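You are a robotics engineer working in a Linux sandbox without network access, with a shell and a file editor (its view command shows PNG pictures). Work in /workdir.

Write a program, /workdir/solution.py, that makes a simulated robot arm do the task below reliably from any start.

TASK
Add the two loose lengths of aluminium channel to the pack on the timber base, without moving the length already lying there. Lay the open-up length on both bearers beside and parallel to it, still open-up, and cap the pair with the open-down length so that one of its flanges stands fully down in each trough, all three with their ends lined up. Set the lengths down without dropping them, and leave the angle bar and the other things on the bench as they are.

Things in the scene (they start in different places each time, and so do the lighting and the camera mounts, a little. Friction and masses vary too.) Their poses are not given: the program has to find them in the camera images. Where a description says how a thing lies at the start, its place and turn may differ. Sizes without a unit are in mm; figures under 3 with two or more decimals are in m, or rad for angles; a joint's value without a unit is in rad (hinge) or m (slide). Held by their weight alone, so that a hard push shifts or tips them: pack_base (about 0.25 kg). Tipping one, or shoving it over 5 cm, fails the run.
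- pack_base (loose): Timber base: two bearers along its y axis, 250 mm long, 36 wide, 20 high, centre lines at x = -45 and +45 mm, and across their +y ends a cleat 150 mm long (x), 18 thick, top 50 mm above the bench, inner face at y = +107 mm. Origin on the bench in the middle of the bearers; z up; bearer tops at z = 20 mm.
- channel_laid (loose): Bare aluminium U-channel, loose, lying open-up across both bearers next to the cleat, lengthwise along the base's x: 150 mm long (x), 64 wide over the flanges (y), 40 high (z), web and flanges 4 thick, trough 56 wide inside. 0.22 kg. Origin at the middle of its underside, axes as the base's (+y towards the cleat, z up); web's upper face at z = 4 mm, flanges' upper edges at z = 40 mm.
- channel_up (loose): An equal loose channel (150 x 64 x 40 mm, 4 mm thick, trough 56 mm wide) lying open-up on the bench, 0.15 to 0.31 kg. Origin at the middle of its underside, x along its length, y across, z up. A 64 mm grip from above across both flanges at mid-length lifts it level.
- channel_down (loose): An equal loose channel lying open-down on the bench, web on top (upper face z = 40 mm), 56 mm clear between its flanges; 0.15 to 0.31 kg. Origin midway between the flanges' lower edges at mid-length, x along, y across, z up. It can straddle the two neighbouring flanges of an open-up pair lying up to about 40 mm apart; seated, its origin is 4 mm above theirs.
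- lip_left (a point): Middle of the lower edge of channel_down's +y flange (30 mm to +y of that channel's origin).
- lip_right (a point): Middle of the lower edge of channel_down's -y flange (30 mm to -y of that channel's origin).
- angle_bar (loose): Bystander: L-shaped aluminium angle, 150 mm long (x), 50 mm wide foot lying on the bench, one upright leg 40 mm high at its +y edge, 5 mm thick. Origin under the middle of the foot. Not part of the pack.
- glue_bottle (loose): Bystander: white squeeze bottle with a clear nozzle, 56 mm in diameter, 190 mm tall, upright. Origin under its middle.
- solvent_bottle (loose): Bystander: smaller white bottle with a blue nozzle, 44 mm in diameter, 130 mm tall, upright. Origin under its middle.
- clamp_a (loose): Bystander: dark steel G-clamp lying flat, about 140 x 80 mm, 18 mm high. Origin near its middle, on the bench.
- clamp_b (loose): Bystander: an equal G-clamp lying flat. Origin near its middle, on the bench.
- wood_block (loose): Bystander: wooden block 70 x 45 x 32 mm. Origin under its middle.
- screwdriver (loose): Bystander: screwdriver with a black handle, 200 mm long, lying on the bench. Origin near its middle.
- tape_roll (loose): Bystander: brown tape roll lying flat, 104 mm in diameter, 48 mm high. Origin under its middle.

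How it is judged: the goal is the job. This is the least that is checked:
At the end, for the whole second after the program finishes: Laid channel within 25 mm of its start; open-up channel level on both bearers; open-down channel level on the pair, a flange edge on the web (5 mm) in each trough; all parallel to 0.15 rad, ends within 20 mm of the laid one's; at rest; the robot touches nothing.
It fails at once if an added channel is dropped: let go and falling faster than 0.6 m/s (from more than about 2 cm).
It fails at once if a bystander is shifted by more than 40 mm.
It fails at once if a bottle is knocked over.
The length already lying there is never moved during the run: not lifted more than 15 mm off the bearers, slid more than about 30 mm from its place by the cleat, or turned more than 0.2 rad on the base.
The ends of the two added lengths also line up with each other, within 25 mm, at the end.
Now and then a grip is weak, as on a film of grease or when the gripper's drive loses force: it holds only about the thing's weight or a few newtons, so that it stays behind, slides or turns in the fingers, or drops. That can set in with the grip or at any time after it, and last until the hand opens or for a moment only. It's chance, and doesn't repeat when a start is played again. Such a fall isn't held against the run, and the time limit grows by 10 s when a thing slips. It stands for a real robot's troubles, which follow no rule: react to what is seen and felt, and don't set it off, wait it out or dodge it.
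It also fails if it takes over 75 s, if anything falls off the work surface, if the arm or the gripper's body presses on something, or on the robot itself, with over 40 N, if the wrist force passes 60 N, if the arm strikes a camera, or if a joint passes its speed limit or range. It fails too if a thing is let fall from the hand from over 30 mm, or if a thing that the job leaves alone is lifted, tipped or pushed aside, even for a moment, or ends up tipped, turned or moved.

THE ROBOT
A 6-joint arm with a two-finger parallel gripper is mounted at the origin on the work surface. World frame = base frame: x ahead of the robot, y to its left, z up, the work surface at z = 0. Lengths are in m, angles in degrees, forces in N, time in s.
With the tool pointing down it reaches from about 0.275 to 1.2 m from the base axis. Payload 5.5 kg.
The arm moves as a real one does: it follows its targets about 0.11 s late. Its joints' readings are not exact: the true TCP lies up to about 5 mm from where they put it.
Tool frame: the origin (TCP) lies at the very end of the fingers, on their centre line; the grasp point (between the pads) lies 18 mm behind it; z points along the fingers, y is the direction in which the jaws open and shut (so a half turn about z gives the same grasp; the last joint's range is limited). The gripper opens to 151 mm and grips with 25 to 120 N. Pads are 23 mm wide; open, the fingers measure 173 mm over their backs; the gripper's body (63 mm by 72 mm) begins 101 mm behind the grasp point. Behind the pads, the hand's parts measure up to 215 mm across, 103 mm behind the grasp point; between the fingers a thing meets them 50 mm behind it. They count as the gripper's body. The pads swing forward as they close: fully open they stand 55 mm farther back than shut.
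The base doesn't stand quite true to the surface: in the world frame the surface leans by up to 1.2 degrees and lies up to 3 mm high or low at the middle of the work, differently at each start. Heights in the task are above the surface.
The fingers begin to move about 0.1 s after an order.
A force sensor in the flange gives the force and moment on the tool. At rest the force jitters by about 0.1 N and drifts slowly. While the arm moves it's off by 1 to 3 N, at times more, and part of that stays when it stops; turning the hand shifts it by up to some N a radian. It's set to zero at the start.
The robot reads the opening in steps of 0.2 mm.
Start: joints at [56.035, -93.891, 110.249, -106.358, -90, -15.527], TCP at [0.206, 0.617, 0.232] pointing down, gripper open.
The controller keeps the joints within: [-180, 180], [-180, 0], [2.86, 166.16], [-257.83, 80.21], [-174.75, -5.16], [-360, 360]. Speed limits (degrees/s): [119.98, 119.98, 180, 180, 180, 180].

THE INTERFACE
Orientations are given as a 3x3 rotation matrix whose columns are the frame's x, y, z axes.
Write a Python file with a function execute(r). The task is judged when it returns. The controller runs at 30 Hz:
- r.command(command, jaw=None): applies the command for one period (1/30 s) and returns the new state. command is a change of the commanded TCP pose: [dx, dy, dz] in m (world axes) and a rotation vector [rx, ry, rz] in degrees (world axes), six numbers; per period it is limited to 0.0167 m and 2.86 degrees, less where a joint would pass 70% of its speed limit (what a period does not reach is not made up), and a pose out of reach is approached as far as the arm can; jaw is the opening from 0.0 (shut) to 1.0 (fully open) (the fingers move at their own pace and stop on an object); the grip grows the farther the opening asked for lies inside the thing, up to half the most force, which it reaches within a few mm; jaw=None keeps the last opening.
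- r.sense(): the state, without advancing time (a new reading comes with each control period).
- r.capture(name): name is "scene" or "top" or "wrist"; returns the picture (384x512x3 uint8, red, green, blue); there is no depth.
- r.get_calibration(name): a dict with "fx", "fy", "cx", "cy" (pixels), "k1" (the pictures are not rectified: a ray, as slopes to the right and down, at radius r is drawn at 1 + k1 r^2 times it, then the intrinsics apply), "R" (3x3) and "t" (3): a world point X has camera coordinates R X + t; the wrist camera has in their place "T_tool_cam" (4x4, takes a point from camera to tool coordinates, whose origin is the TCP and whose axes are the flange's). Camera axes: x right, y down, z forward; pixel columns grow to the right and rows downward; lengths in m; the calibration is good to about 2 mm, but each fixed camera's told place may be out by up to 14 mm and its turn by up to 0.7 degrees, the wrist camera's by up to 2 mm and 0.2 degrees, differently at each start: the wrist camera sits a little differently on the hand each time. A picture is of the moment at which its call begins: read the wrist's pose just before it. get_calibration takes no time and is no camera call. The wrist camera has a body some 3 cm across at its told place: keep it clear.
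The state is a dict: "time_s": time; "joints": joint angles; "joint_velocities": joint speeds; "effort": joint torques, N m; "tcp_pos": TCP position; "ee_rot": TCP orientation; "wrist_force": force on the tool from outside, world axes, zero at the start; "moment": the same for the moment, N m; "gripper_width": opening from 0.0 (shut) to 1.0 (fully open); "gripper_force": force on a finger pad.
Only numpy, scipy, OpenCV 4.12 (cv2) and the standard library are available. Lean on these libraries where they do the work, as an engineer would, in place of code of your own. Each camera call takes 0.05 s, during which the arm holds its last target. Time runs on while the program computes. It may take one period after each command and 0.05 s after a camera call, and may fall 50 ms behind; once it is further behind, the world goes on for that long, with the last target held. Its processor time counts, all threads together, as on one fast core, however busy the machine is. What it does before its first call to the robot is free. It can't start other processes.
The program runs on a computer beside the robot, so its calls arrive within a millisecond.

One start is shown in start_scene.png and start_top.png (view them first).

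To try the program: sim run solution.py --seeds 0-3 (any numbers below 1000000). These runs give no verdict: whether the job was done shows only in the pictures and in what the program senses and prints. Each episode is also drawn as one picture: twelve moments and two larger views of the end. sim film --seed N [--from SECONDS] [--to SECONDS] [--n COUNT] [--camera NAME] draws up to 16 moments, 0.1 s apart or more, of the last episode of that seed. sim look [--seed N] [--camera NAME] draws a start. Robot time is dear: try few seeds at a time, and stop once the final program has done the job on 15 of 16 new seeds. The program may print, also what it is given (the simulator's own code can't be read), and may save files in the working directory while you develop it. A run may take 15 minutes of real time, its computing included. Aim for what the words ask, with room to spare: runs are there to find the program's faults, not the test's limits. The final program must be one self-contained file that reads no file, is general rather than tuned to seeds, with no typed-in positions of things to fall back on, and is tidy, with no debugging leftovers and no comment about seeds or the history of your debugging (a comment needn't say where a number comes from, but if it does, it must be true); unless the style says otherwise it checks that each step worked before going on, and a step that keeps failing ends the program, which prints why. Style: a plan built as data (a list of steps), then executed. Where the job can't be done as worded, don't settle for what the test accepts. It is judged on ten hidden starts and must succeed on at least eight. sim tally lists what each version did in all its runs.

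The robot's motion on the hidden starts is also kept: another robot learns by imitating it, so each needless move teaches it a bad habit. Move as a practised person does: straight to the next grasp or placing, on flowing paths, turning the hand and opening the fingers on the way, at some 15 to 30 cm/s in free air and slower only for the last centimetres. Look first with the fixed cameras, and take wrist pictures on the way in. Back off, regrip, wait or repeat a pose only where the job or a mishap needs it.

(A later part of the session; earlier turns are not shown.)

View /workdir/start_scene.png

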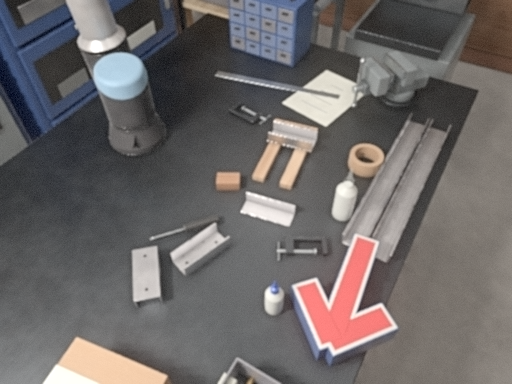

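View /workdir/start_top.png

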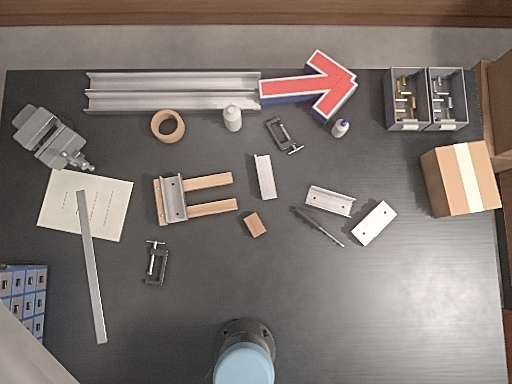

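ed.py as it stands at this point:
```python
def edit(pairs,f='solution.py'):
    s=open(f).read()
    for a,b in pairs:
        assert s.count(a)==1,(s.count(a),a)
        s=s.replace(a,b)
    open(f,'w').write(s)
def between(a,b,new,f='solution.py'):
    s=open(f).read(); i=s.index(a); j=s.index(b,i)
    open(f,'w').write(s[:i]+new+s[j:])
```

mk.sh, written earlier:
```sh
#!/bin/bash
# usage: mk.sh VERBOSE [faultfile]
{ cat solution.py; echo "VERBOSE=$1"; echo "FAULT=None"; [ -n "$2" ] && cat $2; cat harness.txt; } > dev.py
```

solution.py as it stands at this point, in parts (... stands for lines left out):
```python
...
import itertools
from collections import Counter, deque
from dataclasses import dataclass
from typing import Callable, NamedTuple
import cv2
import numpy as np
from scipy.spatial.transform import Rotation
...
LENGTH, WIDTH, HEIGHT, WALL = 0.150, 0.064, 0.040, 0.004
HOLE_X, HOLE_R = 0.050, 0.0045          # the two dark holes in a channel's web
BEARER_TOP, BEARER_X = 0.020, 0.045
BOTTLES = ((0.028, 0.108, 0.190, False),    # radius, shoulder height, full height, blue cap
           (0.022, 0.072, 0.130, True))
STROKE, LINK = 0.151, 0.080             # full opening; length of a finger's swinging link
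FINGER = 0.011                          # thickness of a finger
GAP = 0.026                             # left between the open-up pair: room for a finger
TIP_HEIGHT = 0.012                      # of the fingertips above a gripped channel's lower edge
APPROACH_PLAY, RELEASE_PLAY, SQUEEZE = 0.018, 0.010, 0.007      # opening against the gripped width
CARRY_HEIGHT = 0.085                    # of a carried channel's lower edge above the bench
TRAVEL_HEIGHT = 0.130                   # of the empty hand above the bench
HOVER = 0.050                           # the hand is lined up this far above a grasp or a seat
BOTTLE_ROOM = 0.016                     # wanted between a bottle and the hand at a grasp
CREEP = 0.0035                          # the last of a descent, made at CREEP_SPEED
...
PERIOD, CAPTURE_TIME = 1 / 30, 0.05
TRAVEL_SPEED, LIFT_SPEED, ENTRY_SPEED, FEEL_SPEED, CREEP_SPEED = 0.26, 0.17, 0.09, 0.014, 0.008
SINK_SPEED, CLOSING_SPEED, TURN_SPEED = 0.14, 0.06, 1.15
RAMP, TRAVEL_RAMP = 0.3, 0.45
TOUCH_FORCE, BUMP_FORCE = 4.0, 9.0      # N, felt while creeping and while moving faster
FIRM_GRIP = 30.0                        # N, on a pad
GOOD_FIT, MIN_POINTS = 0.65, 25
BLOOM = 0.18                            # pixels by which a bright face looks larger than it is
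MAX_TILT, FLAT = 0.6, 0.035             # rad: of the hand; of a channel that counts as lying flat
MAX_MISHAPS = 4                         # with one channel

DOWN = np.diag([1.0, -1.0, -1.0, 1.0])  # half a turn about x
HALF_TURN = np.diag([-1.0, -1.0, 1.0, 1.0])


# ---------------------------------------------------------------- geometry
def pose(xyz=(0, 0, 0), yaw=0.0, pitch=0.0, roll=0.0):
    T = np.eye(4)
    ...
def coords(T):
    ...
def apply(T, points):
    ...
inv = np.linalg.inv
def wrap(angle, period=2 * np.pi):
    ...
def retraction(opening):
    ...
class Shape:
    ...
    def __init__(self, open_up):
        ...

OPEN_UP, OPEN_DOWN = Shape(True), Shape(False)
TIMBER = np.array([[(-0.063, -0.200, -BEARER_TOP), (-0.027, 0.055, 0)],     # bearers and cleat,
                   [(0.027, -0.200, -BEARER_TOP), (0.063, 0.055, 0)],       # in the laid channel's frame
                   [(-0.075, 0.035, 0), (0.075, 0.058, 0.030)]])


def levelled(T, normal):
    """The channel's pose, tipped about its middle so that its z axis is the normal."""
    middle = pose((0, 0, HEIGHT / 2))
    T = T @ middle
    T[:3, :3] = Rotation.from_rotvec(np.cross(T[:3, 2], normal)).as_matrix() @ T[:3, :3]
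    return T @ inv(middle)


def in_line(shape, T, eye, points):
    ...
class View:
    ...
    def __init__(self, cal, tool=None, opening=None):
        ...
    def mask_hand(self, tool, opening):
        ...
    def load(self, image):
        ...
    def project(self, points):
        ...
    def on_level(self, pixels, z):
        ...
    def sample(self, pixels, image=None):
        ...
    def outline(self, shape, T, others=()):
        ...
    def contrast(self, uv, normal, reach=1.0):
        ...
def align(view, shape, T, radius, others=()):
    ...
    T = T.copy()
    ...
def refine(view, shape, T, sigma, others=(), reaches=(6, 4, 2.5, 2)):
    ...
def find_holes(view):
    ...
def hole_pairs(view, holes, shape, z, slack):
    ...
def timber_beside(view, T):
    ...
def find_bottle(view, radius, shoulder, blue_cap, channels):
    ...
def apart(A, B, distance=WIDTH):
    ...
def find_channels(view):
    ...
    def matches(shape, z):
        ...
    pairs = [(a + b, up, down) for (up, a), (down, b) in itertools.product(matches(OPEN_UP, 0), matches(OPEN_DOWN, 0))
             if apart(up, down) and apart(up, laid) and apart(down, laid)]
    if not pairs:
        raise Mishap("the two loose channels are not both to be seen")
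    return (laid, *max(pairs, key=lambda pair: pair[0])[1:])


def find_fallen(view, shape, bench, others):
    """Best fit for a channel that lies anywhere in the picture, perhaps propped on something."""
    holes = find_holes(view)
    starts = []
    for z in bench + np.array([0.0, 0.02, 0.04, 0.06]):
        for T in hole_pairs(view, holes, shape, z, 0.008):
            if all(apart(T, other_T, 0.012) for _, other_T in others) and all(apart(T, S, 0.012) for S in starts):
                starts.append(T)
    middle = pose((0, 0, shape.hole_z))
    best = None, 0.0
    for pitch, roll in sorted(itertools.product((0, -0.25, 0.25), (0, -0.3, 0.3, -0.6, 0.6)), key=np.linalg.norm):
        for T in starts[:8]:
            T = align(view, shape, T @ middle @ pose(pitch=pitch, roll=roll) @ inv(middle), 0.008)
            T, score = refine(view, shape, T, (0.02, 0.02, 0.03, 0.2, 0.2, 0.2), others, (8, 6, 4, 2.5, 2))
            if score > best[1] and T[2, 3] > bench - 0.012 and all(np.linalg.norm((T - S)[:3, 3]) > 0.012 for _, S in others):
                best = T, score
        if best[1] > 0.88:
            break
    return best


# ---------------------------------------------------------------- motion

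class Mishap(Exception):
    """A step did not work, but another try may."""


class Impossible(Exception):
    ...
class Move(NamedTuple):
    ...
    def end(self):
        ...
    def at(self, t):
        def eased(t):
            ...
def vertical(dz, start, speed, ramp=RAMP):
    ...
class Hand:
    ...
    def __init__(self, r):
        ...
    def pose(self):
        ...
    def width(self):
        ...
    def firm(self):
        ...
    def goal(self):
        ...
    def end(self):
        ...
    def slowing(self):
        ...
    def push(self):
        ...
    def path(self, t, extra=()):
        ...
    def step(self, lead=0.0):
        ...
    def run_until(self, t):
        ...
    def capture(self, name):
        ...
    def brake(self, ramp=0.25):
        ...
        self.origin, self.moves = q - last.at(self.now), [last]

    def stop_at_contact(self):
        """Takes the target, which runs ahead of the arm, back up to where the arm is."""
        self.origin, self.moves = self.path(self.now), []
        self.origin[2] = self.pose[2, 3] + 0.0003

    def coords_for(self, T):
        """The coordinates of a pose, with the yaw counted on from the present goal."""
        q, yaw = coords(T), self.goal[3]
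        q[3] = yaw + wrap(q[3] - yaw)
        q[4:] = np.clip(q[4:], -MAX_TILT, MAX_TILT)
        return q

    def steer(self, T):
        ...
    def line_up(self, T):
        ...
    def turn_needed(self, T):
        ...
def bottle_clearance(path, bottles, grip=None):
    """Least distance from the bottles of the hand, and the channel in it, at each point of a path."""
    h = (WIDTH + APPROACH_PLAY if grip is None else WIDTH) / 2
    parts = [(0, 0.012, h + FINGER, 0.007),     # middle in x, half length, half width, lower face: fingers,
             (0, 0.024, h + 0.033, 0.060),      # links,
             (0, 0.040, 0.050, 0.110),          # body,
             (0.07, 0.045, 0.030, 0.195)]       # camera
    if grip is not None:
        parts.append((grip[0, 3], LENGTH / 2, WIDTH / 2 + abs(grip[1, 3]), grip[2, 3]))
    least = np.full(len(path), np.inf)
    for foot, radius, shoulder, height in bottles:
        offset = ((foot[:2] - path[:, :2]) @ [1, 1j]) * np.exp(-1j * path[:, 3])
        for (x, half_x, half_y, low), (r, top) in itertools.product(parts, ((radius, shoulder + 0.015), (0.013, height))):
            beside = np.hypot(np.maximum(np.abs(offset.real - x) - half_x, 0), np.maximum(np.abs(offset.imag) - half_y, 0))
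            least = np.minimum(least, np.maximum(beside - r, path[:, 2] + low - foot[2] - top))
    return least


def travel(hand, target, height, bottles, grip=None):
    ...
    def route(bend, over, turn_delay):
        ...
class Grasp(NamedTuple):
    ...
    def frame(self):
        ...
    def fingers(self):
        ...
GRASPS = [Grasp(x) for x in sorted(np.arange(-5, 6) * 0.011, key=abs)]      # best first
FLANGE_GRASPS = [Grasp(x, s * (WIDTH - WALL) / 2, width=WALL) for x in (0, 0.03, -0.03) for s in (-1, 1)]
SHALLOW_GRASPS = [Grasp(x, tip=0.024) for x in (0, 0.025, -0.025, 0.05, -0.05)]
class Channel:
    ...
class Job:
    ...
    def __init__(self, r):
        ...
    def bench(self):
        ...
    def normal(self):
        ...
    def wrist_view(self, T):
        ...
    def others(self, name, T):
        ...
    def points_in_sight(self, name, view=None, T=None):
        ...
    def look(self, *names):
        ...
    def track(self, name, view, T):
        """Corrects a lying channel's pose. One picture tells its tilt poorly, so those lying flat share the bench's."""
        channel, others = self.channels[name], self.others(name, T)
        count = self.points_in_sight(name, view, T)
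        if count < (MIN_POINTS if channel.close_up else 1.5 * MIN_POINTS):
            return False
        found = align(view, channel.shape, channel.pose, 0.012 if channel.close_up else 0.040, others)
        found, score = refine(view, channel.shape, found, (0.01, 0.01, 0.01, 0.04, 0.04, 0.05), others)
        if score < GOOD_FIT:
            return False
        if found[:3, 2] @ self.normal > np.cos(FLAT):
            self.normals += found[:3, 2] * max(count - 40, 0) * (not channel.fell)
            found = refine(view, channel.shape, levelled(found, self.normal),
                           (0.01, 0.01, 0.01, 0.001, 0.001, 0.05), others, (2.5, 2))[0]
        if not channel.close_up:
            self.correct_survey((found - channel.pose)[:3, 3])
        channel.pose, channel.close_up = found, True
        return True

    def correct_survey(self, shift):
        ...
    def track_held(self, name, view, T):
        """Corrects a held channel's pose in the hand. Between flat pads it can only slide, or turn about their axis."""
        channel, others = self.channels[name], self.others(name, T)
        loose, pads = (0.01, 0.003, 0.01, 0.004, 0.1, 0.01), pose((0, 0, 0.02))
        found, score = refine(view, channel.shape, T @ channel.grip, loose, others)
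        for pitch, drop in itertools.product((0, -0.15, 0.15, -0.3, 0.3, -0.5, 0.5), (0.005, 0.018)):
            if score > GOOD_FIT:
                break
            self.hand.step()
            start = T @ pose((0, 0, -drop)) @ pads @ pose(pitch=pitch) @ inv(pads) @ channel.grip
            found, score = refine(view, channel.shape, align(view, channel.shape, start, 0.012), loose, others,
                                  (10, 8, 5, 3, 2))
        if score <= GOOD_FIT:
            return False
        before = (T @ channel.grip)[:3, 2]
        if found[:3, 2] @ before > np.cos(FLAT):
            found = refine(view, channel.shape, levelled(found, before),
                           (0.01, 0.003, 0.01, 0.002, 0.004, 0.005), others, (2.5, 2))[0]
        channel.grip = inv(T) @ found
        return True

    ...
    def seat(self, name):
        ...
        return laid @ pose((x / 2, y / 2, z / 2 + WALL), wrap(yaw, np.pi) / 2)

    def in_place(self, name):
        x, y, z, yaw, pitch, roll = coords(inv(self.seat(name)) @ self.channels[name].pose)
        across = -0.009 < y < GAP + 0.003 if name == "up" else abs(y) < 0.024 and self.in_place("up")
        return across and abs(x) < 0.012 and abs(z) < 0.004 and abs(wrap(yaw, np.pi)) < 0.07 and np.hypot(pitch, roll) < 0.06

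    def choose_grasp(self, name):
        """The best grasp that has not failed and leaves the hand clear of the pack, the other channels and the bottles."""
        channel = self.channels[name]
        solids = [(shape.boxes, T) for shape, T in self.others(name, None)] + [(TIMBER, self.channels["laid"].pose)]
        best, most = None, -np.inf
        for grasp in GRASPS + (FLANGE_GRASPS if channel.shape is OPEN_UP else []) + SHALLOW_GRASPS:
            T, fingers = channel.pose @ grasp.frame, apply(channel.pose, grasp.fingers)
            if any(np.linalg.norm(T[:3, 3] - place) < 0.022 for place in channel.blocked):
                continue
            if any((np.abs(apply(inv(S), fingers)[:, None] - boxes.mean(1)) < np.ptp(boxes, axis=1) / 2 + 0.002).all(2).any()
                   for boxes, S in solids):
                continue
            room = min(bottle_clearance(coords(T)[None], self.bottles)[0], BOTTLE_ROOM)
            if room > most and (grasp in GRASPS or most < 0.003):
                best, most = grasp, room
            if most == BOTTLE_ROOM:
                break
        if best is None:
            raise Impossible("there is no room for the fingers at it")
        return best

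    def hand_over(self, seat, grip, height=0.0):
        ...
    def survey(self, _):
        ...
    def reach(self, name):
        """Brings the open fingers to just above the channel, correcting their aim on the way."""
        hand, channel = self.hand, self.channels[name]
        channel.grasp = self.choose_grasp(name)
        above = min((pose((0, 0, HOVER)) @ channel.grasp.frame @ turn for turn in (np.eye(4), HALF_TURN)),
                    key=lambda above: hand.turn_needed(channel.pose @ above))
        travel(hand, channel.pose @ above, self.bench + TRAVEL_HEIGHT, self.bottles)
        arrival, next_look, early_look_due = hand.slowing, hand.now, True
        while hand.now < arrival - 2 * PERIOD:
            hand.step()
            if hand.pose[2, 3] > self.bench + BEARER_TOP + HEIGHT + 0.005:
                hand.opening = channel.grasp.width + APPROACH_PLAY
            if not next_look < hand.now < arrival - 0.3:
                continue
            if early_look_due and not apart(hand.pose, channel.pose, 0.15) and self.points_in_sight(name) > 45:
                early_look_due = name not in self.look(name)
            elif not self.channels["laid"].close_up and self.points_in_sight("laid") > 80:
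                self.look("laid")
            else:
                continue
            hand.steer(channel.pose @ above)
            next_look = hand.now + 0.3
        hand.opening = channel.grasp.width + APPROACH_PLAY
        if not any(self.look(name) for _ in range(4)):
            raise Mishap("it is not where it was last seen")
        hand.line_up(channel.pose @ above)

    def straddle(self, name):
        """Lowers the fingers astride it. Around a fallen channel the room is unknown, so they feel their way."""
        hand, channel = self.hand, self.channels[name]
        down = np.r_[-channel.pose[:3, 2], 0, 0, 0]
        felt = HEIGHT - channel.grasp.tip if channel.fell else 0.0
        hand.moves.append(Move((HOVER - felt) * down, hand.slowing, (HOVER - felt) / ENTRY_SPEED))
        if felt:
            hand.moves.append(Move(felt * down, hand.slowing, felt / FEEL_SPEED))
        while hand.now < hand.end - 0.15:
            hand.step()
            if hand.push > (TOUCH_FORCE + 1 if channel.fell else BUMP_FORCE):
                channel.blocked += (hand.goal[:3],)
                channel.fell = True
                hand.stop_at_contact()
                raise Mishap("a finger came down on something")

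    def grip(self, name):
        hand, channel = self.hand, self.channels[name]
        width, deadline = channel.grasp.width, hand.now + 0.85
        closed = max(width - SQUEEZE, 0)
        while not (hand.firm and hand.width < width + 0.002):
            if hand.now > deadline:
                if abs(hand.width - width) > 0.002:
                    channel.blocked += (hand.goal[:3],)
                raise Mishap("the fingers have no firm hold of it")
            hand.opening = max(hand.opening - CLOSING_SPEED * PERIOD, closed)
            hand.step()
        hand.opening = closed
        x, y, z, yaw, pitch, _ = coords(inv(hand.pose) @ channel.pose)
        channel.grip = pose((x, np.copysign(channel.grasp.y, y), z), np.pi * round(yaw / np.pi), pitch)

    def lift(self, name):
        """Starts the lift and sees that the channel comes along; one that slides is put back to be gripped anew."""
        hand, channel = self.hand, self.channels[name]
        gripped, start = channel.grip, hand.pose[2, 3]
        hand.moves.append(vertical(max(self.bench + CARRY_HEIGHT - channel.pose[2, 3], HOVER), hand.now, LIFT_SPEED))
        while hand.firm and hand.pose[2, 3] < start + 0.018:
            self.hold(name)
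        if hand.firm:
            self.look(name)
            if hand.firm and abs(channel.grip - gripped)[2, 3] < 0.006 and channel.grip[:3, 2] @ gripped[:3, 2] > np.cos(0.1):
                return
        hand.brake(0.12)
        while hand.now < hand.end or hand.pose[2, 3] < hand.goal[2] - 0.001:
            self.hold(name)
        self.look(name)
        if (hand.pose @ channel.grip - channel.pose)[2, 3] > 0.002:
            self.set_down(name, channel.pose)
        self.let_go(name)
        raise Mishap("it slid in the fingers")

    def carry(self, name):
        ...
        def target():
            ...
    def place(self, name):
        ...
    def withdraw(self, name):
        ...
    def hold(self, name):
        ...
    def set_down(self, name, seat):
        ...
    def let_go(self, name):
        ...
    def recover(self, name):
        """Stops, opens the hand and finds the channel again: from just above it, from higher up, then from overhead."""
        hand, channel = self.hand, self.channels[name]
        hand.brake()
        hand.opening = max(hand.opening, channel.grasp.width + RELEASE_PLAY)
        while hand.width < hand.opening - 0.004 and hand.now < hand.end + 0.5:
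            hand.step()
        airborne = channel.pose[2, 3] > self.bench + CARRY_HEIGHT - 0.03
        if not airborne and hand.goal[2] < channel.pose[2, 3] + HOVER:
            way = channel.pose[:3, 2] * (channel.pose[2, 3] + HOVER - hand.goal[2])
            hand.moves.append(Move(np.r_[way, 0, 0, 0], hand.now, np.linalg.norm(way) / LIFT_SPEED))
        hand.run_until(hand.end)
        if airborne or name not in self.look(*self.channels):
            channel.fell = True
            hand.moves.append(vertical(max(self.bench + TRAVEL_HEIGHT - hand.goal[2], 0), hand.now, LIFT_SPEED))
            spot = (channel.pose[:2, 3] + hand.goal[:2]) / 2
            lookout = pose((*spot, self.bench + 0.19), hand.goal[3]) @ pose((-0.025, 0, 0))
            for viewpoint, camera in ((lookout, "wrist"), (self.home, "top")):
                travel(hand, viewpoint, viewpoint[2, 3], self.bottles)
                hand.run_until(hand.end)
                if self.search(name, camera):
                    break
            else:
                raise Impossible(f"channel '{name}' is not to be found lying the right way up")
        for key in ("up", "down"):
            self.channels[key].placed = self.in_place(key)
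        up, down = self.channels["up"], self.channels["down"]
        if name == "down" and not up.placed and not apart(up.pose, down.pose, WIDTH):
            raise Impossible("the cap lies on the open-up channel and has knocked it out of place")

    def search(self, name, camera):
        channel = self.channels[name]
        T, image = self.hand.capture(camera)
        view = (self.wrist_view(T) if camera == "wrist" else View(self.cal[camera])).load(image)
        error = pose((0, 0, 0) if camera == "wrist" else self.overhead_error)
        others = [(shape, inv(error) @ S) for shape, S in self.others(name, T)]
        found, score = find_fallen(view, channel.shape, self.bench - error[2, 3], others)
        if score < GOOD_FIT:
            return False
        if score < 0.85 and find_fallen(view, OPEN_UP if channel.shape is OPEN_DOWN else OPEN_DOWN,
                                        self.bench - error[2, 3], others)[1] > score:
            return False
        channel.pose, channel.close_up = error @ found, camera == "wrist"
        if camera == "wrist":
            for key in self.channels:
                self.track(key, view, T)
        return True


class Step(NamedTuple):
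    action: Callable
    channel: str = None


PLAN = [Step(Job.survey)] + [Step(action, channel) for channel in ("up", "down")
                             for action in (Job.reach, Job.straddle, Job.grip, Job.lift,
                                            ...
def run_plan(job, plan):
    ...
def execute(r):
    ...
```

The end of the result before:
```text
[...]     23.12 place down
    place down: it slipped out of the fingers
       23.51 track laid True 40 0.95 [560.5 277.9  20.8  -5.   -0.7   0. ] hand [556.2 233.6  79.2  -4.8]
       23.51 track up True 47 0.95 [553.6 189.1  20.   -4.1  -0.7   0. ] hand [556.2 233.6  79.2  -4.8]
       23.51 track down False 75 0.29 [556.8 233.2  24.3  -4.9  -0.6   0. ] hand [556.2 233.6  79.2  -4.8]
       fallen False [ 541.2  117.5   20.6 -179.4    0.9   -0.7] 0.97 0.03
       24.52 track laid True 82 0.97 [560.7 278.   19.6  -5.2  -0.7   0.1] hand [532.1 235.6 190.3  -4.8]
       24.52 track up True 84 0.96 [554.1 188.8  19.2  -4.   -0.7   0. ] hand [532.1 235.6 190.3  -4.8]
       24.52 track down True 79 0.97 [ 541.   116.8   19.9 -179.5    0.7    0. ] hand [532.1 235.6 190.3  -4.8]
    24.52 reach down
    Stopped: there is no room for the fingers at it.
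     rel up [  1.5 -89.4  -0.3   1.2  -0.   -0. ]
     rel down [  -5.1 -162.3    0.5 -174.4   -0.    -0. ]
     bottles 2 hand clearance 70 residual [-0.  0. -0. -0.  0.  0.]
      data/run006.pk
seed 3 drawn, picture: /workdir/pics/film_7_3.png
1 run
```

```bash
cd /workdir; python3 show.py 6 3
```

View /workdir/m.png

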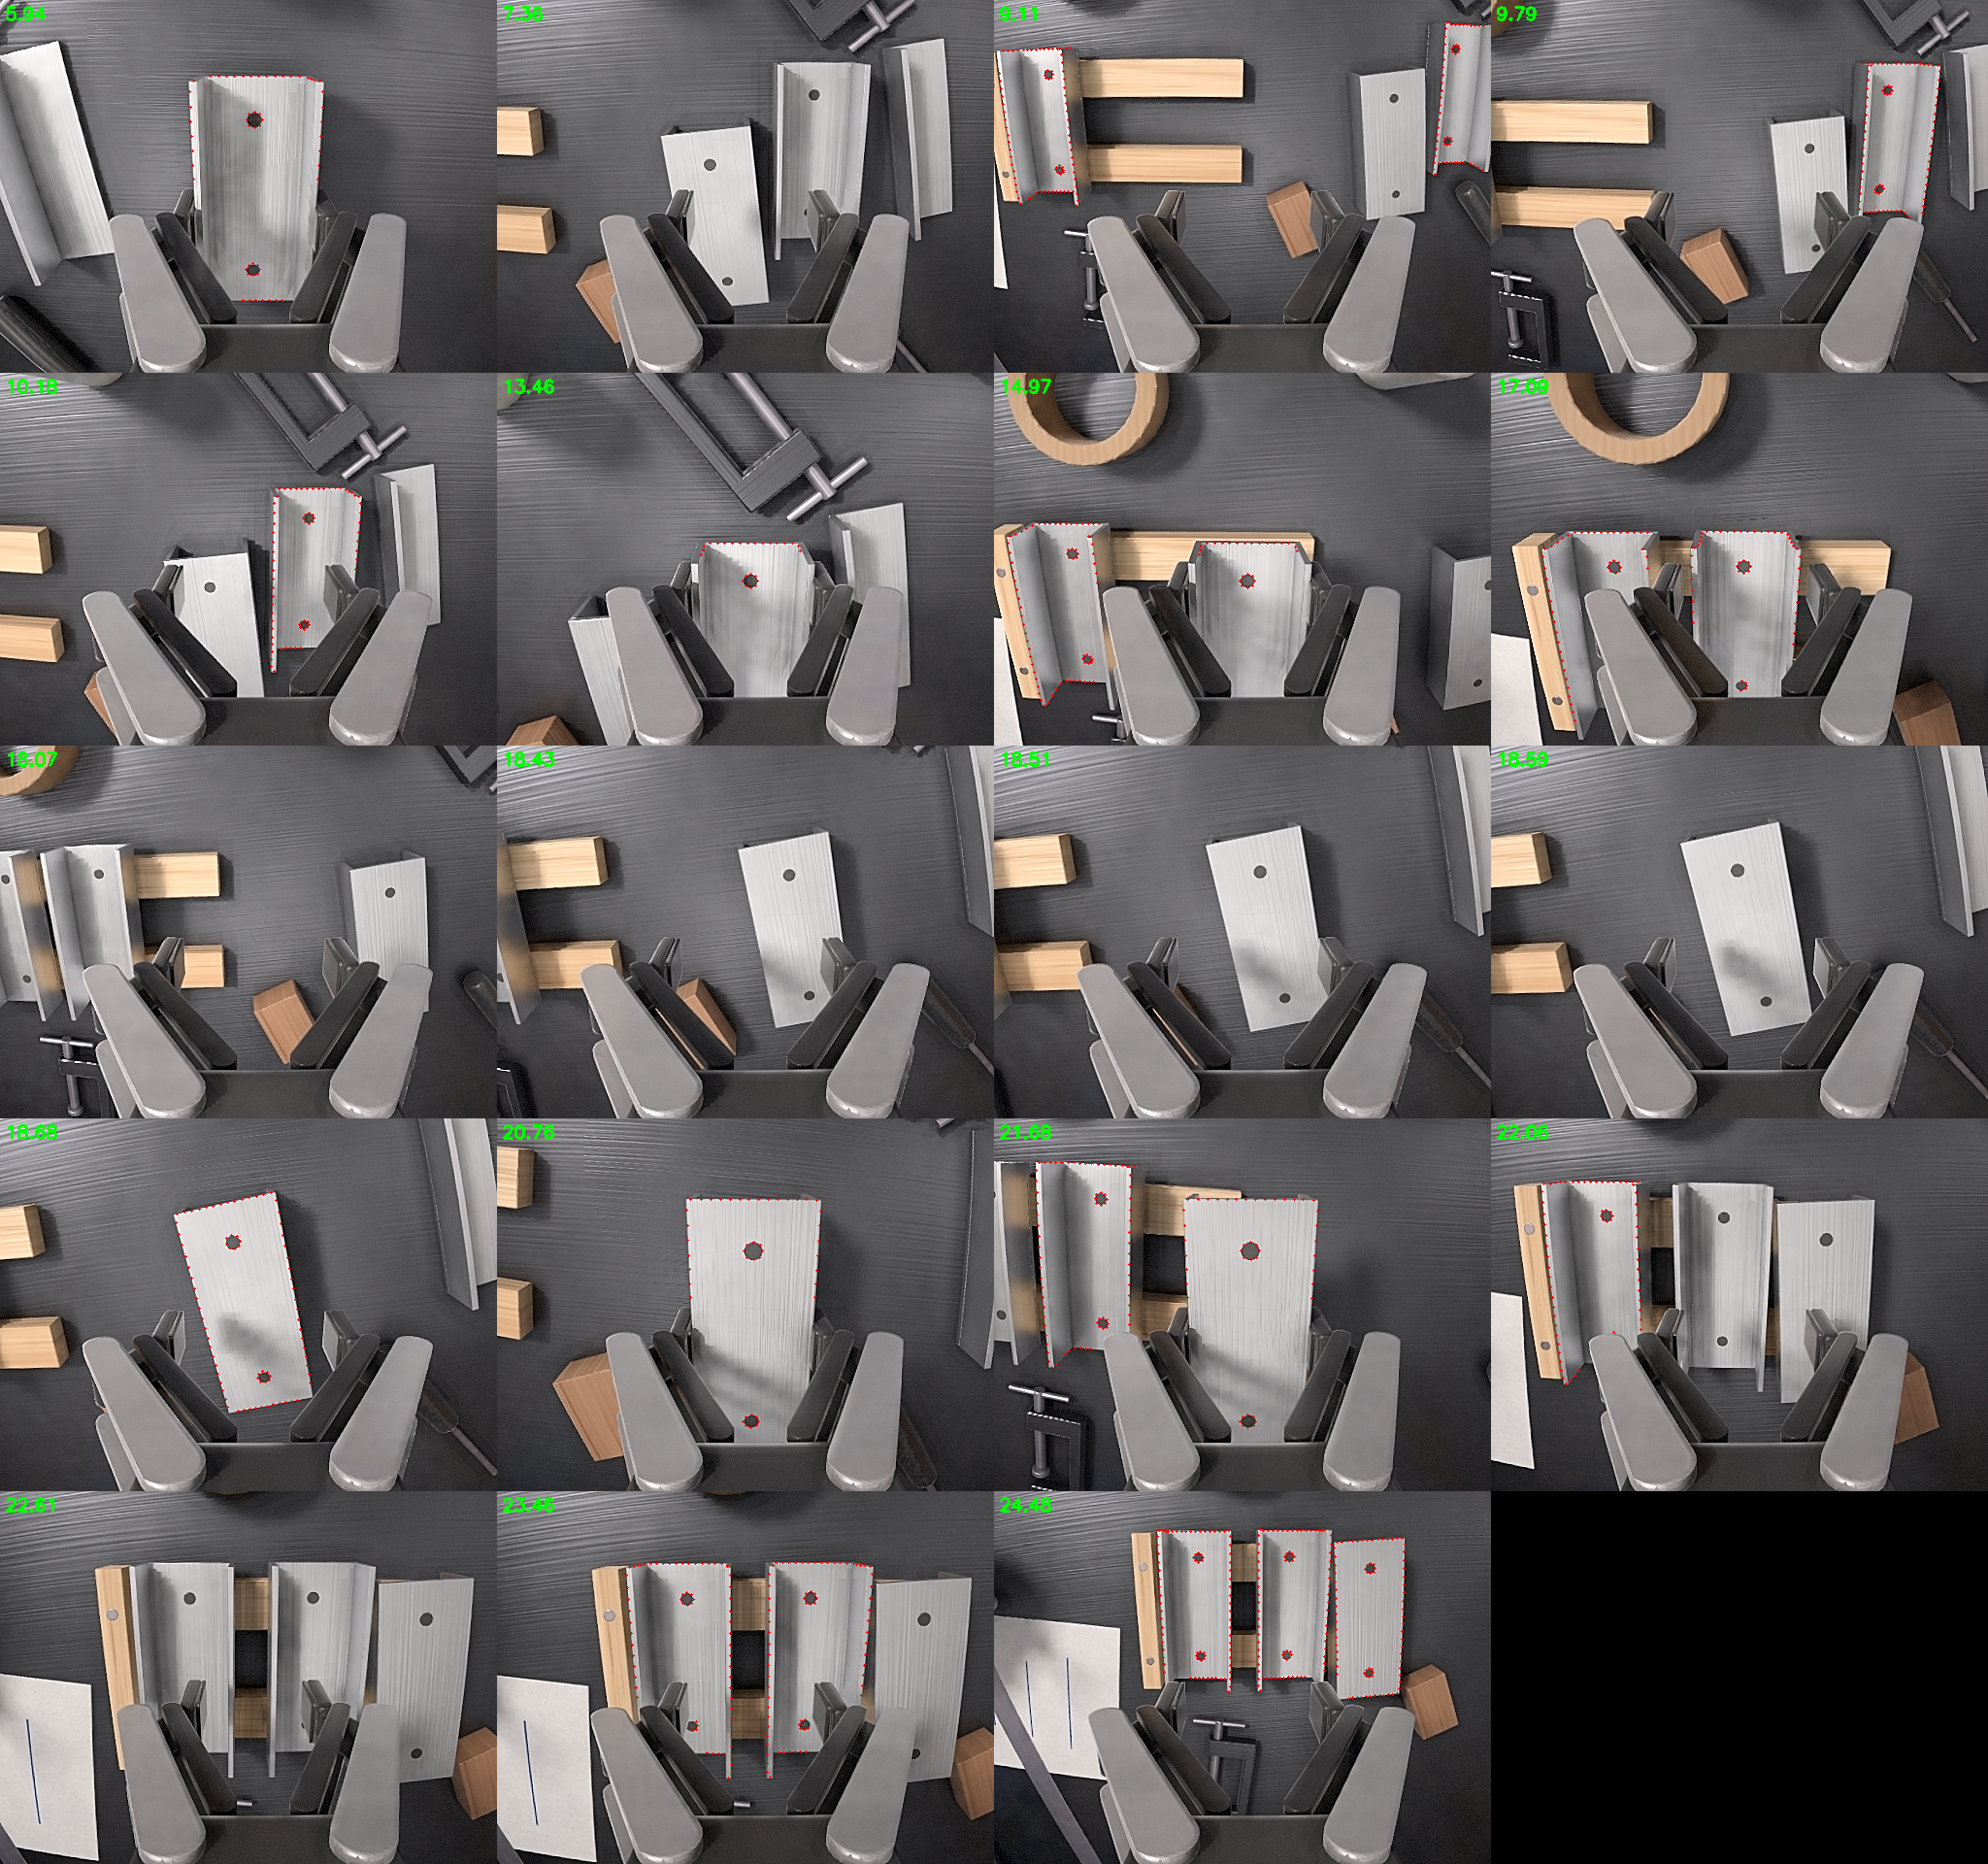

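```bash
cd /workdir; python3 - <<'E'
from ed import *
edit([
("(0.07, 0.045, 0.030, 0.195)]","(0.07, 0.045, 0.030, 0.205)]"),
("""            self.hand.step()
            start = T @""","""            self.hold(name)
            start = T @"""),
("""        found = align(view, channel.shape, channel.pose, 0.012 if channel.close_up else 0.040, others)
        found, score = refine(view, channel.shape, found, (0.01, 0.01, 0.01, 0.04, 0.04, 0.05), others)
        if score < GOOD_FIT:
            return False
""","""        loose = (0.01, 0.01, 0.01, 0.04, 0.04, 0.05)
        found = align(view, channel.shape, channel.pose, 0.012 if channel.close_up else 0.040, others)
        found, score = refine(view, channel.shape, found, loose, others)
        if score < GOOD_FIT:        # it may have been knocked aside
            starts = (turned_like(S, channel.pose)
                      for S in hole_pairs(view, find_holes(view), channel.shape, channel.pose[2, 3], 0.006)
                      if not apart(S, channel.pose, 0.05) and all(apart(S, other, 0.02) for _, other in others))
            found, score = max((refine(view, channel.shape, S, loose, others) for S in starts),
                               key=lambda fit: fit[1], default=(None, 0))
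        if score < GOOD_FIT:
            return False
"""),
('''def levelled(T''','''def turned_like(T, other):
    """A channel looks the same turned end for end: this is its pose the same way round as the other pose."""
    return T if T[:3, 0] @ other[:3, 0] > 0 else T @ HALF_TURN


def levelled(T'''),
("""        if best is None:
            raise Impossible("there is no room for the fingers at it")
        return best
""","""        return best
"""),
("""        channel.grasp = self.choose_grasp(name)
""","""        grasp = self.choose_grasp(name)
        if grasp is None:
            self.push_clear(name)
            raise Mishap("it lay too close to its neighbour to be gripped, and has been pushed along")
        channel.grasp = grasp
"""),
("""        solids = [(shape.boxes, T) for shape, T in self.others(name, None)] + [(TIMBER, self.channels["laid"].pose)]
""",""),
("""            T, fingers = channel.pose @ grasp.frame, apply(channel.pose, grasp.fingers)
            if any(np.linalg.norm(T[:3, 3] - place) < 0.022 for place in channel.blocked):
                continue
            if any((np.abs(apply(inv(S), fingers)[:, None] - boxes.mean(1)) < np.ptp(boxes, axis=1) / 2 + 0.002).all(2).any()
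                   for boxes, S in solids):
                continue
""","""            T = channel.pose @ grasp.frame
            if any(np.linalg.norm(T[:3, 3] - place) < 0.022 for place in channel.blocked) or not self.room_for(name, grasp):
                continue
"""),
('''    def choose_grasp(self, name):
        """The best grasp that has not failed and leaves the hand clear of the pack, the other channels and the bottles."""''',
'''    def room_for(self, name, grasp):
        """Whether the fingers would be clear of the base and the other channels."""
        fingers = apply(self.channels[name].pose, grasp.fingers)
        solids = [(shape.boxes, T) for shape, T in self.others(name, None)] + [(TIMBER, self.channels["laid"].pose)]
        return not any((np.abs(apply(inv(T), fingers)[:, None] - boxes.mean(1)) < np.ptp(boxes, axis=1) / 2 + 0.002)
                       .all(2).any() for boxes, T in solids)

    def choose_grasp(self, name):
        """The best grasp, if any, that has not failed and has room for the fingers and, beside the bottles, the hand."""'''),
('''    def search(self, name, camera):''','''    def push_clear(self, name):
        """Pushes a hemmed-in channel along its length with shut fingers, until an end stands out to be gripped."""
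        hand, channel = self.hand, self.channels[name]
        spots = [Grasp(s * (LENGTH / 2 + 0.019), tip=0.020, width=0.0) for s in (-1, 1)]
        spots = [spot for spot in spots if self.room_for(name, spot)
                 and bottle_clearance(coords(channel.pose @ spot.frame)[None], self.bottles)[0] > 0]
        if not spots or channel.pose[2, 2] < np.cos(0.2):
            raise Impossible(f"there is no room for the fingers at channel '{name}'")
        neighbour = min((T for _, T in self.others(name, None)), key=lambda T: np.linalg.norm((T - channel.pose)[:2, 3]))
        lag = apply(inv(channel.pose), neighbour[:3, 3])[0]
        spot = max(spots, key=lambda spot: spot.x * lag)
        stroke = -np.sign(spot.x) * np.clip(0.042 - np.sign(spot.x) * lag, 0.015, 0.06)
        above = self.hand_over(channel.pose @ spot.frame, np.eye(4), HOVER)
        travel(hand, above, self.bench + TRAVEL_HEIGHT, self.bottles)
        hand.opening = 0.0
        hand.run_until(hand.end)
        along, down = channel.pose[:3, 0], -channel.pose[:3, 2]
        if not (self.feel(down * (HOVER - 0.02), ENTRY_SPEED) and self.feel(down * 0.02, FEEL_SPEED)):
            raise Mishap("a finger came down on something")
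        for way, speed in ((along * (stroke + np.sign(stroke) * 0.007), 0.03), (-along * np.sign(stroke) * 0.004, 0.03)):
            hand.moves.append(Move(np.r_[way, 0, 0, 0], hand.end, np.linalg.norm(way) / speed))
        rest = hand.state["wrist_force"]
        while hand.now < hand.end:
            hand.step()
            if np.linalg.norm(np.subtract(hand.state["wrist_force"], rest)) > BUMP_FORCE:
                hand.brake(0.1)
                break
        channel.pose, channel.blocked = channel.pose @ pose((stroke, 0, 0)), ()

    def search(self, name, camera):'''),
])
between("        down = np.r_[-channel.pose","    def grip(self",'''        down, bottom = -channel.pose[:3, 2], hand.goal[:3] - HOVER * channel.pose[:3, 2]
        felt = HEIGHT - channel.grasp.tip if channel.fell else 0.0
        if not hand.lower(down, HOVER - felt, felt):
            channel.blocked, channel.fell = (*channel.blocked, bottom), True
            raise Mishap("a finger came down on something")

''')
edit([
("""        along, down = channel.pose[:3, 0], -channel.pose[:3, 2]
        if not (self.feel(down * (HOVER - 0.02), ENTRY_SPEED) and self.feel(down * 0.02, FEEL_SPEED)):
""","""        along = channel.pose[:3, 0]
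        if not hand.lower(-channel.pose[:3, 2], HOVER - 0.02, 0.02):
"""),
('''    def coords_for(self, T):''','''    def lower(self, direction, free, felt):
        """Goes the free distance, then the felt one slowly, until nearly there. Stops and says no if it meets something."""
        for distance, speed in ((free, ENTRY_SPEED), (felt, FEEL_SPEED)):
            if distance:
                self.moves.append(Move(np.r_[distance * direction, 0, 0, 0], self.slowing, distance / speed))
        while self.now < self.end - 0.15:
            self.step()
            if self.push > (TOUCH_FORCE + 1 if felt else BUMP_FORCE):
                self.stop_at_contact()
                return False
        return True

    def coords_for(self, T):'''),
("        hand.opening = max(hand.opening, channel.grasp.width + RELEASE_PLAY)\n","        if hand.opening > 0 or channel.grasp.width == WALL:     # not after a push: the shut fingers may have no room\n            hand.opening = max(hand.opening, channel.grasp.width + RELEASE_PLAY)\n"),
("MAX_MISHAPS = 4 ","MAX_MISHAPS = 5 "),
])
E
python3 t6.py | awk '$2!=""' | egrep '^(42|90|55) '
sed -i 's/dur=0.3,jaw=0.47/dur=0.17,jaw=0.45/' f1.txt
cp f1.txt f.txt; echo "FAULT=both(make_fault('carry','up',0.9),make_fault('carry','down',0.8))" >> f.txt; ./mk.sh 1 f.txt; sim run dev.py --seeds 3
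```

```text
42 [19. 24. 67. 46.] [(37, 232), (69, 160), (0, 130), (37, 90)] [0, 0] 16.8 0.011
55 [79. 42. 12. 22.] [(0, 232), (0, 90), (35, 130), (0, 160)] [0, 55] 16.3 0.02
90 [ 22.  34. 100.  99.] [(0, 232), (31, 91), (0, 130), (0, 92)] [0, 0] 14.8 0.002
seed 3: ran (26.44 s, 1.18 s of it while the program computed)
  peaks (forces smoothed over 0.04 s; joint_speed as a share of its limit): {'wrist_N': 11.04, 'joint_speed': 0.33}
  printed:
    0.00 survey None
    [array([558.4, 272.8,  20.5,  -4.7,  -0. ,   0. ]), array([ 558.8, -375.1,    0.4,    1.1,    0. ,   -0. ]), array([514.4, -79.7,   0.9, 172.4,   0. ,  -0. ])] [array([750.5,  17.4,   0. ]), array([ 720.5, -353.9,    0. ])]
    0.00 reach up
       4.08 track up True 82 0.97 [ 556.4 -370.8   -2.5    1.1   -0.4   -0.1] hand [ 513.3 -246.8  139.8   10.2]
       4.39 track up True 76 0.96 [ 556.2 -370.2   -2.6    1.4   -0.5   -0. ] hand [ 539.  -321.3   93.6    4.8]
    4.39 straddle up
    5.09 grip up
    5.53 lift up
       5.97 track_held up True 0 0.95 [ 0.3 -0.4 -5.3  0.1 -0.   0. ] hand [ 555.8 -369.8   27.8    1.4]
    5.97 carry up
      FAULT carry up 6.91
    carry up: it slipped out of the fingers
       fallen True [ 558.8 -143.9   -0.9   -3.3   -1.3    0.1] 0.97 0.03
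       8.53 track up True 88 0.96 [ 558.8 -144.1   -1.9   -3.5   -0.5    0. ] hand [528.1 -77.4 186.8  -2.2]
       8.53 track down True 81 0.98 [ 513.5  -67.4   -2.1 -174.8    0.6    0.1] hand [528.1 -77.4 186.8  -2.2]
    8.53 reach up
       8.70 track up True 88 0.96 [ 558.8 -144.2   -1.9   -3.4   -0.6    0. ] hand [527.4 -77.9 187.5  -2.2]
       9.48 track up True 86 0.92 [ 558.  -143.3   -2.3   -3.4   -0.6    0. ] hand [ 602.  -146.7   89.7   -3.4]
    9.48 straddle up
    11.85 grip up
    12.28 lift up
       12.73 track_held up True 0 0.88 [-43.7  -0.3  -3.7  -0.2   0.    0. ] hand [ 601.5 -145.7   28.7   -3.4]
    12.73 carry up
       13.75 track_held up True 0 0.87 [-43.6  -0.1  -3.7  -0.4  -0.    0. ] hand [597.5  30.2  88.1  -3.9]
       14.17 track_held up True 0 0.87 [-43.9  -0.   -4.6  -0.4  -0.   -0. ] hand [594.7 138.2  88.1  -4.1]
       14.17 track laid True 74 0.85 [560.1 278.1  20.2  -4.8  -0.6   0.1] hand [594.7 138.2  88.1  -4.1]
    14.37 place up
       contact 15.50 dF 8.0 above plan 0.6
    15.67 withdraw up
       16.12 track laid True 50 0.91 [560.1 277.9  21.   -4.8  -0.6   0.1] hand [596.  185.1  51.4  -4.4]
       16.12 track up True 56 0.91 [552.7 188.3  20.6  -4.9  -0.6   0.1] hand [596.  185.1  51.4  -4.4]
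    16.12 reach down
       17.40 track down True 65 0.96 [ 513.8  -67.2   -1.7 -174.9    0.6    0.1] hand [529.3 -18.6  91.3   3.3]
    17.40 straddle down
    18.10 grip down
    18.53 lift down
       18.98 track_held down True 0 0.96 [  -0.    -0.5   -4.9 -180.    -0.    -0. ] hand [513.3 -67.   28.7   5.1]
    18.98 carry down
       19.87 track_held down True 0 0.93 [   0.    -0.5   -4.9 -180.    -0.1   -0. ] hand [532.6  68.2  91.2   0.6]
       19.87 track up True 79 0.92 [552.9 188.   20.5  -4.6  -0.6   0. ] hand [532.6  68.2  91.2   0.6]
      FAULT carry down 19.87
    carry down: it slipped out of the fingers
       fallen False [544.7 214.   -2.  178.9 -25.   -4.2] 0.71 0.6
       fallen True [553.6 209.2  20.3 176.2   1.   -0.4] 0.9 0.05
       fallen False [549.2 185.3  -1.5 176.4   0.4  26.3] 0.89 0.43
    24.49 reach down
    Stopped: there is no room for the fingers at channel 'down'.
     rel up [  0.3 -90.2  -0.5   0.2   0.   -0. ]
     rel down [  -2.2  -87.8  -22.6 -178.8   -0.2   26.4]
     bottles 2 hand clearance 78 residual [ 0.  0.  0.  0. -0.  0.]
      data/run007.pk
seed 3 drawn, picture: /workdir/pics/film_8_3.png
1 run
```

```bash
cd /workdir; python3 -c "
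import pickle,cv2,numpy as np
D=pickle.load(open('data/run007.pk','rb'))
S=D['shots']
cv2.imwrite('m.png',np.hstack([cv2.resize(S[-2][2][...,::-1],None,fx=1.8,fy=1.8),cv2.resize(S[-1][2][120:260,100:280,::-1],(900,691),interpolation=cv2.INTER_CUBIC)]))"; sim film --seed 3 --from 19.8 --to 21.3 --n 12 --camera wrist
```

View /workdir/m.png

```text
picture: /workdir/pics/part_0_3.png
```

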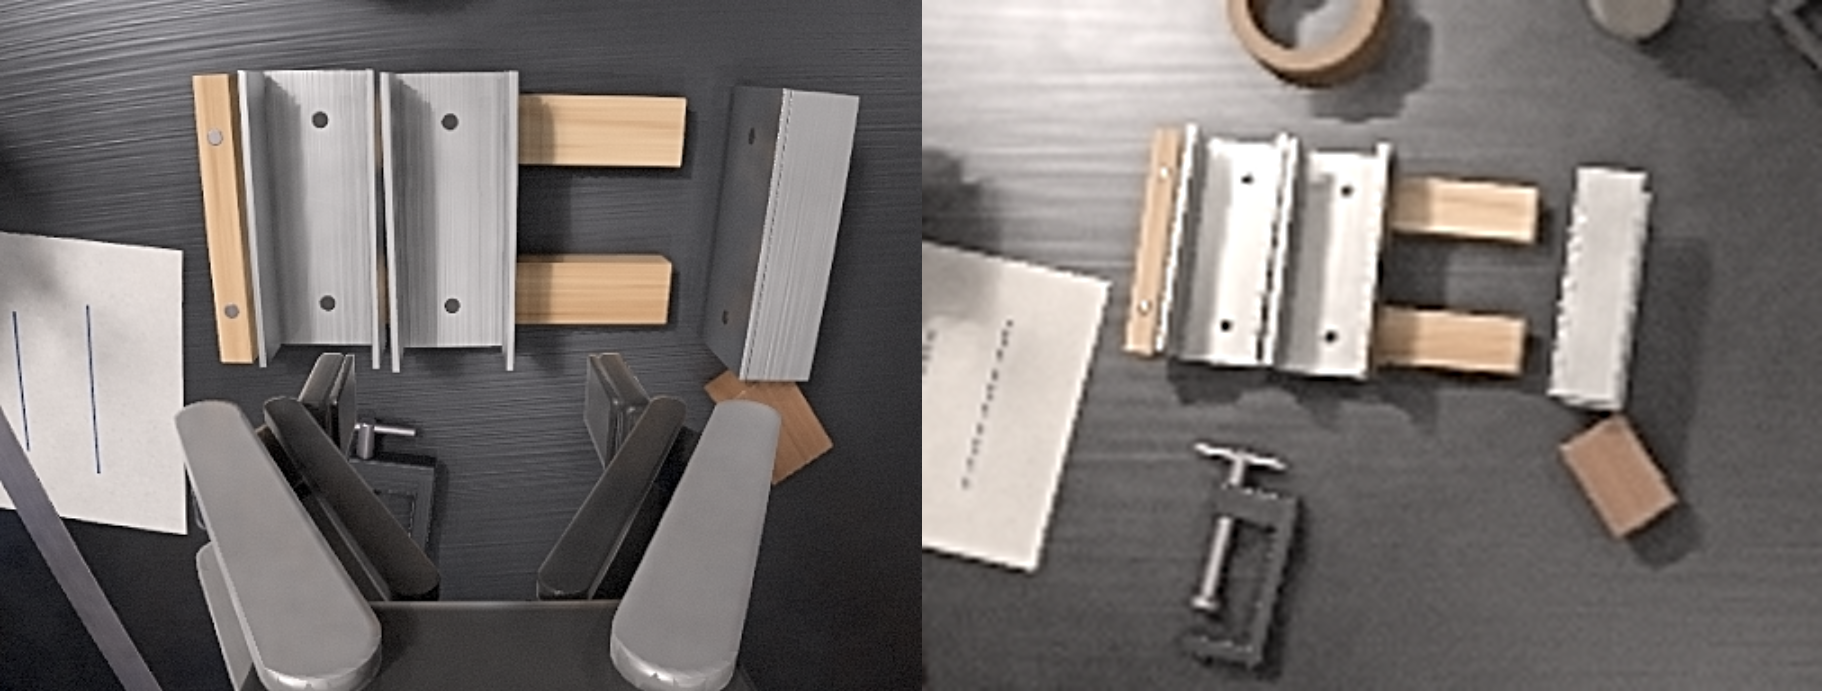

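```bash
cd /workdir; python3 - <<'E'
from ed import *
between("    def search(self, name, camera):","class Step(NamedTuple)",'''    def search(self, name, camera):
        """Looks for a fallen channel in the whole picture, having first accounted for the other two."""
        channel = self.channels[name]
        T, image = self.hand.capture(camera)
        channel.pose = pose((0, 0, -1.0))       # out of the way until it is found
        if camera == "wrist":
            view, error = self.wrist_view(T).load(image), np.eye(4)
            for key in self.channels.keys() - {name}:
                self.track(key, view, T)
        else:
            view, error = View(self.cal[camera]).load(image), pose(self.overhead_error)
        others = [(shape, inv(error) @ S) for shape, S in self.others(name, T)]
        tilts = TILTS if camera == "wrist" else TILTS[:1]
        found, score = find_fallen(view, channel.shape, self.bench - error[2, 3], others, tilts)
        if score < GOOD_FIT + 0.07:
            return False
        if score < 0.88 and find_fallen(view, OPEN_UP if channel.shape is OPEN_DOWN else OPEN_DOWN,
                                        self.bench - error[2, 3], others, tilts)[1] > score:
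            return False
        channel.pose, channel.close_up = error @ found, camera == "wrist"
        return True


''')
between("def find_fallen","# ---------------------------------------------------------------- motion",'''TILTS = sorted(itertools.product((0, -0.25, 0.25), (0, -0.3, 0.3, -0.6, 0.6)), key=np.linalg.norm)


def find_fallen(view, shape, bench, others, tilts):
    """Best fit for a channel that lies anywhere in the picture, perhaps propped up at one of the pitches and rolls."""
    holes = find_holes(view)
    taken = view.project(np.vstack([apply(T, [(-HOLE_X, 0, s.hole_z), (HOLE_X, 0, s.hole_z)]) for s, T in others]))
    holes = holes[np.linalg.norm(holes[:, None] - taken, axis=2).min(1) > 4]
    starts = []
    for z in bench + np.array([0.0, 0.02, 0.04, 0.06]):
        starts += [T for T in hole_pairs(view, holes, shape, z, 0.005) if all(apart(T, S, 0.012) for S in starts)]
    middle = pose((0, 0, shape.hole_z))
    best = None, 0.0
    for pitch, roll in tilts:
        for T in starts[:8]:
            T = align(view, shape, T @ middle @ pose(pitch=pitch, roll=roll) @ inv(middle), 0.008)
            T, score = refine(view, shape, T, (0.02, 0.02, 0.03, 0.2, 0.2, 0.2), others, (8, 6, 4, 2.5, 2))
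            rests = T[2, 3] + 0.012 > bench + LENGTH / 2 * abs(T[2, 0]) + WIDTH / 2 * abs(T[2, 1])
            if score > best[1] and rests and all(np.linalg.norm((T - S)[:3, 3]) > 0.012 for _, S in others):
                best = T, score
        if best[1] > 0.88:
            break
    return best


''')
E
./mk.sh 0; sim run dev.py --seeds 1000-1005
```

```text
seed 1000: ran (17.57 s, 0.17 s of it while the program computed)
  peaks (forces smoothed over 0.04 s; joint_speed as a share of its limit): {'wrist_N': 18.32, 'joint_speed': 0.35}
  printed:
       7.99 track_held up True 0 0.79 [ 0.3 -0.1 -6.   0.1  0.1 -0. ] hand [ 573.1  113.4   93.8 -176.9]
       contact 9.09 dF 20.3 above plan 3.2
       contact 15.12 dF 17.4 above plan 2.3
    Done: both channels lie in the pack.
     rel up [ -0.  -89.8  -2.7 179.6   0.    0. ]
     rel down [  0.2 -45.    4.   -0.2  -0.1  -0.1]
     bottles 2 hand clearance 88 residual [ 0.2  0.  -0.  -0.  -0.  -0. ]
      data/run008.pk
seed 1001: ran (17.9 s, 0.12 s of it while the program computed)
  peaks (forces smoothed over 0.04 s; joint_speed as a share of its limit): {'wrist_N': 10.7, 'joint_speed': 0.39}
  printed:
       contact 7.42 dF 5.0 above plan -0.8
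       contact 15.45 dF 4.9 above plan -0.4
    Done: both channels lie in the pack.
     rel up [  0.1 -90.1  -1.8 179.8   0.    0. ]
     rel down [ -0.  -45.1   3.2  -0.   -0.1  -0. ]
     bottles 2 hand clearance 84 residual [ 0.3 -0.   0.1 -0.  -0.  -0. ]
      data/run010.pk
seed 1002: ran (25.04 s, 0.21 s of it while the program computed)
  peaks (forces smoothed over 0.04 s; joint_speed as a share of its limit): {'wrist_N': 12.8, 'joint_speed': 0.36}
  printed:
       1.61 track laid True 83 0.79 [512.1 351.3  27.7  -9.1   0.3  -0.5] hand [291.7 364.6 232.1  92.4]
       3.49 track up True 76 0.78 [ 458.8 -137.7    9.4  134.5    0.3    0.5] hand [447.9 -90.1 103.1 130.8]
       6.86 track laid True 74 0.67 [513.9 352.6  20.   -8.9   0.1  -0.6] hand [483.7 214.2 103.9 166.4]
       contact 8.36 dF 10.2 above plan -0.7
       8.97 track up True 76 0.76 [500.1 263.8  21.1 171.    0.3   0.7] hand [499.9 263.5  57.3 171. ]
       10.72 track down True 41 0.78 [ 665.1 -154.2   27.5   29.3    0.2   -0.7] hand [ 580.8  -56.4  130.1 -161.2]
       11.07 track down True 63 0.71 [ 670.  -159.7   19.8   29.1    0.2   -0.7] hand [ 637.3 -121.4  108.9 -154.2]
       contact 14.78 dF -0.0 above plan -4.2
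    lift down: it slid in the fingers
       contact 22.56 dF 6.8 above plan -0.4
       23.18 track down True 65 0.78 [508.7 307.5  24.1  -9.2  -2.7  -1.1] hand [506.8 308.4  55.  171. ]
    Done: both channels lie in the pack.
     rel up [  0.4 -91.1  -2.2 179.8   0.    0. ]
     rel down [  1.9 -45.7   2.8  -0.1  -2.1  -0.4]
     bottles 2 hand clearance 38 residual [ 0.2  0.1 -0.  -0.  -0.   0. ]
      data/run011.pk
seed 1003: ran (17.1 s, 0.08 s of it while the program computed)
  peaks (forces smoothed over 0.04 s; joint_speed as a share of its limit): {'wrist_N': 12.9, 'joint_speed': 0.31}
  printed:
       contact 7.02 dF 5.4 above plan 0.6
       contact 14.65 dF 15.4 above plan 2.7
    Done: both channels lie in the pack.
     rel up [ -0.9 -90.5  -0.7  -0.1   0.   -0. ]
     rel down [ -0.6 -45.    3.7 179.8   0.1   0. ]
     bottles 2 hand clearance 33 residual [ 0.2 -0.   0.1 -0.  -0.  -0. ]
      data/run009.pk
seed 1004: ran (19.19 s, 0.11 s of it while the program computed)
  peaks (forces smoothed over 0.04 s; joint_speed as a share of its limit): {'wrist_N': 10.68, 'joint_speed': 0.31}
  printed:
       contact 8.81 dF 10.3 above plan 0.9
       contact 16.71 dF 8.5 above plan 0.5
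    Done: both channels lie in the pack.
     rel up [  -0.2  -91.     0.2 -179.9   -0.    -0. ]
     rel down [ -0.1 -46.1   5.    0.2   0.   -0. ]
     bottles 2 hand clearance 19 residual [-0.2 -0.1  0.  -0.   0.  -0. ]
      data/run012.pk
seed 1005: ran (25.47 s, 0.12 s of it while the program computed)
  peaks (forces smoothed over 0.04 s; joint_speed as a share of its limit): {'wrist_N': 11.24, 'joint_speed': 0.45}
  printed:
       4.44 track up True 68 0.76 [ 589.4 -387.8   -3.7  -26.5    0.6   -0.3] hand [ 576.9 -333.6   99.2  149.8]
       contact 10.91 dF 7.5 above plan 2.6
       13.32 track down True 72 0.78 [ 495.5 -188.1    3.7 -109.1   -0.2   -0.4] hand [ 494.7 -132.7   97.2 -118.6]
       contact 16.89 dF -0.2 above plan -4.0
    lift down: it slid in the fingers
       20.79 track up True 46 0.64 [483.9 211.9  34.5   1.4   0.4   0.3] hand [ 487.5  100.5   93.9 -153.8]
       21.21 track laid True 52 0.77 [481.7 304.7  33.3   0.8   0.5   0.3] hand [ 484.4  205.6   98.9 -170.3]
       contact 22.98 dF -0.1 above plan -4.0
       23.59 track up True 53 0.69 [482.8 222.6  39.3   0.7   0.4   0.3] hand [ 482.   257.5   65.6 -178.9]
    withdraw down: it does not lie as it should
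       23.88 track up False 62 0.64 [482.8 222.6  39.3   0.7   0.4   0.3] hand [ 482.7  257.7  102.4 -178.9]
    Stopped: the cap lies on the open-up channel and has knocked it out of place.
     rel up [ -1.3 -85.2  15.2  -0.9   0.1  -0. ]
     rel down [  -0.2  -49.5    3.7 -180.     0.     0. ]
     bottles 2 hand clearance 15 residual [ 0. -0. -0.  0. -0. -0.]
      data/run013.pk
seed 1000 drawn, picture: /workdir/pics/film_14_1000.png
seed 1001 drawn, picture: /workdir/pics/film_14_1001.png
seed 1002 drawn, picture: /workdir/pics/film_14_1002.png
seed 1003 drawn, picture: /workdir/pics/film_14_1003.png
seed 1004 drawn, picture: /workdir/pics/film_14_1004.png
seed 1005 drawn, picture: /workdir/pics/film_14_1005.png
6 run
```

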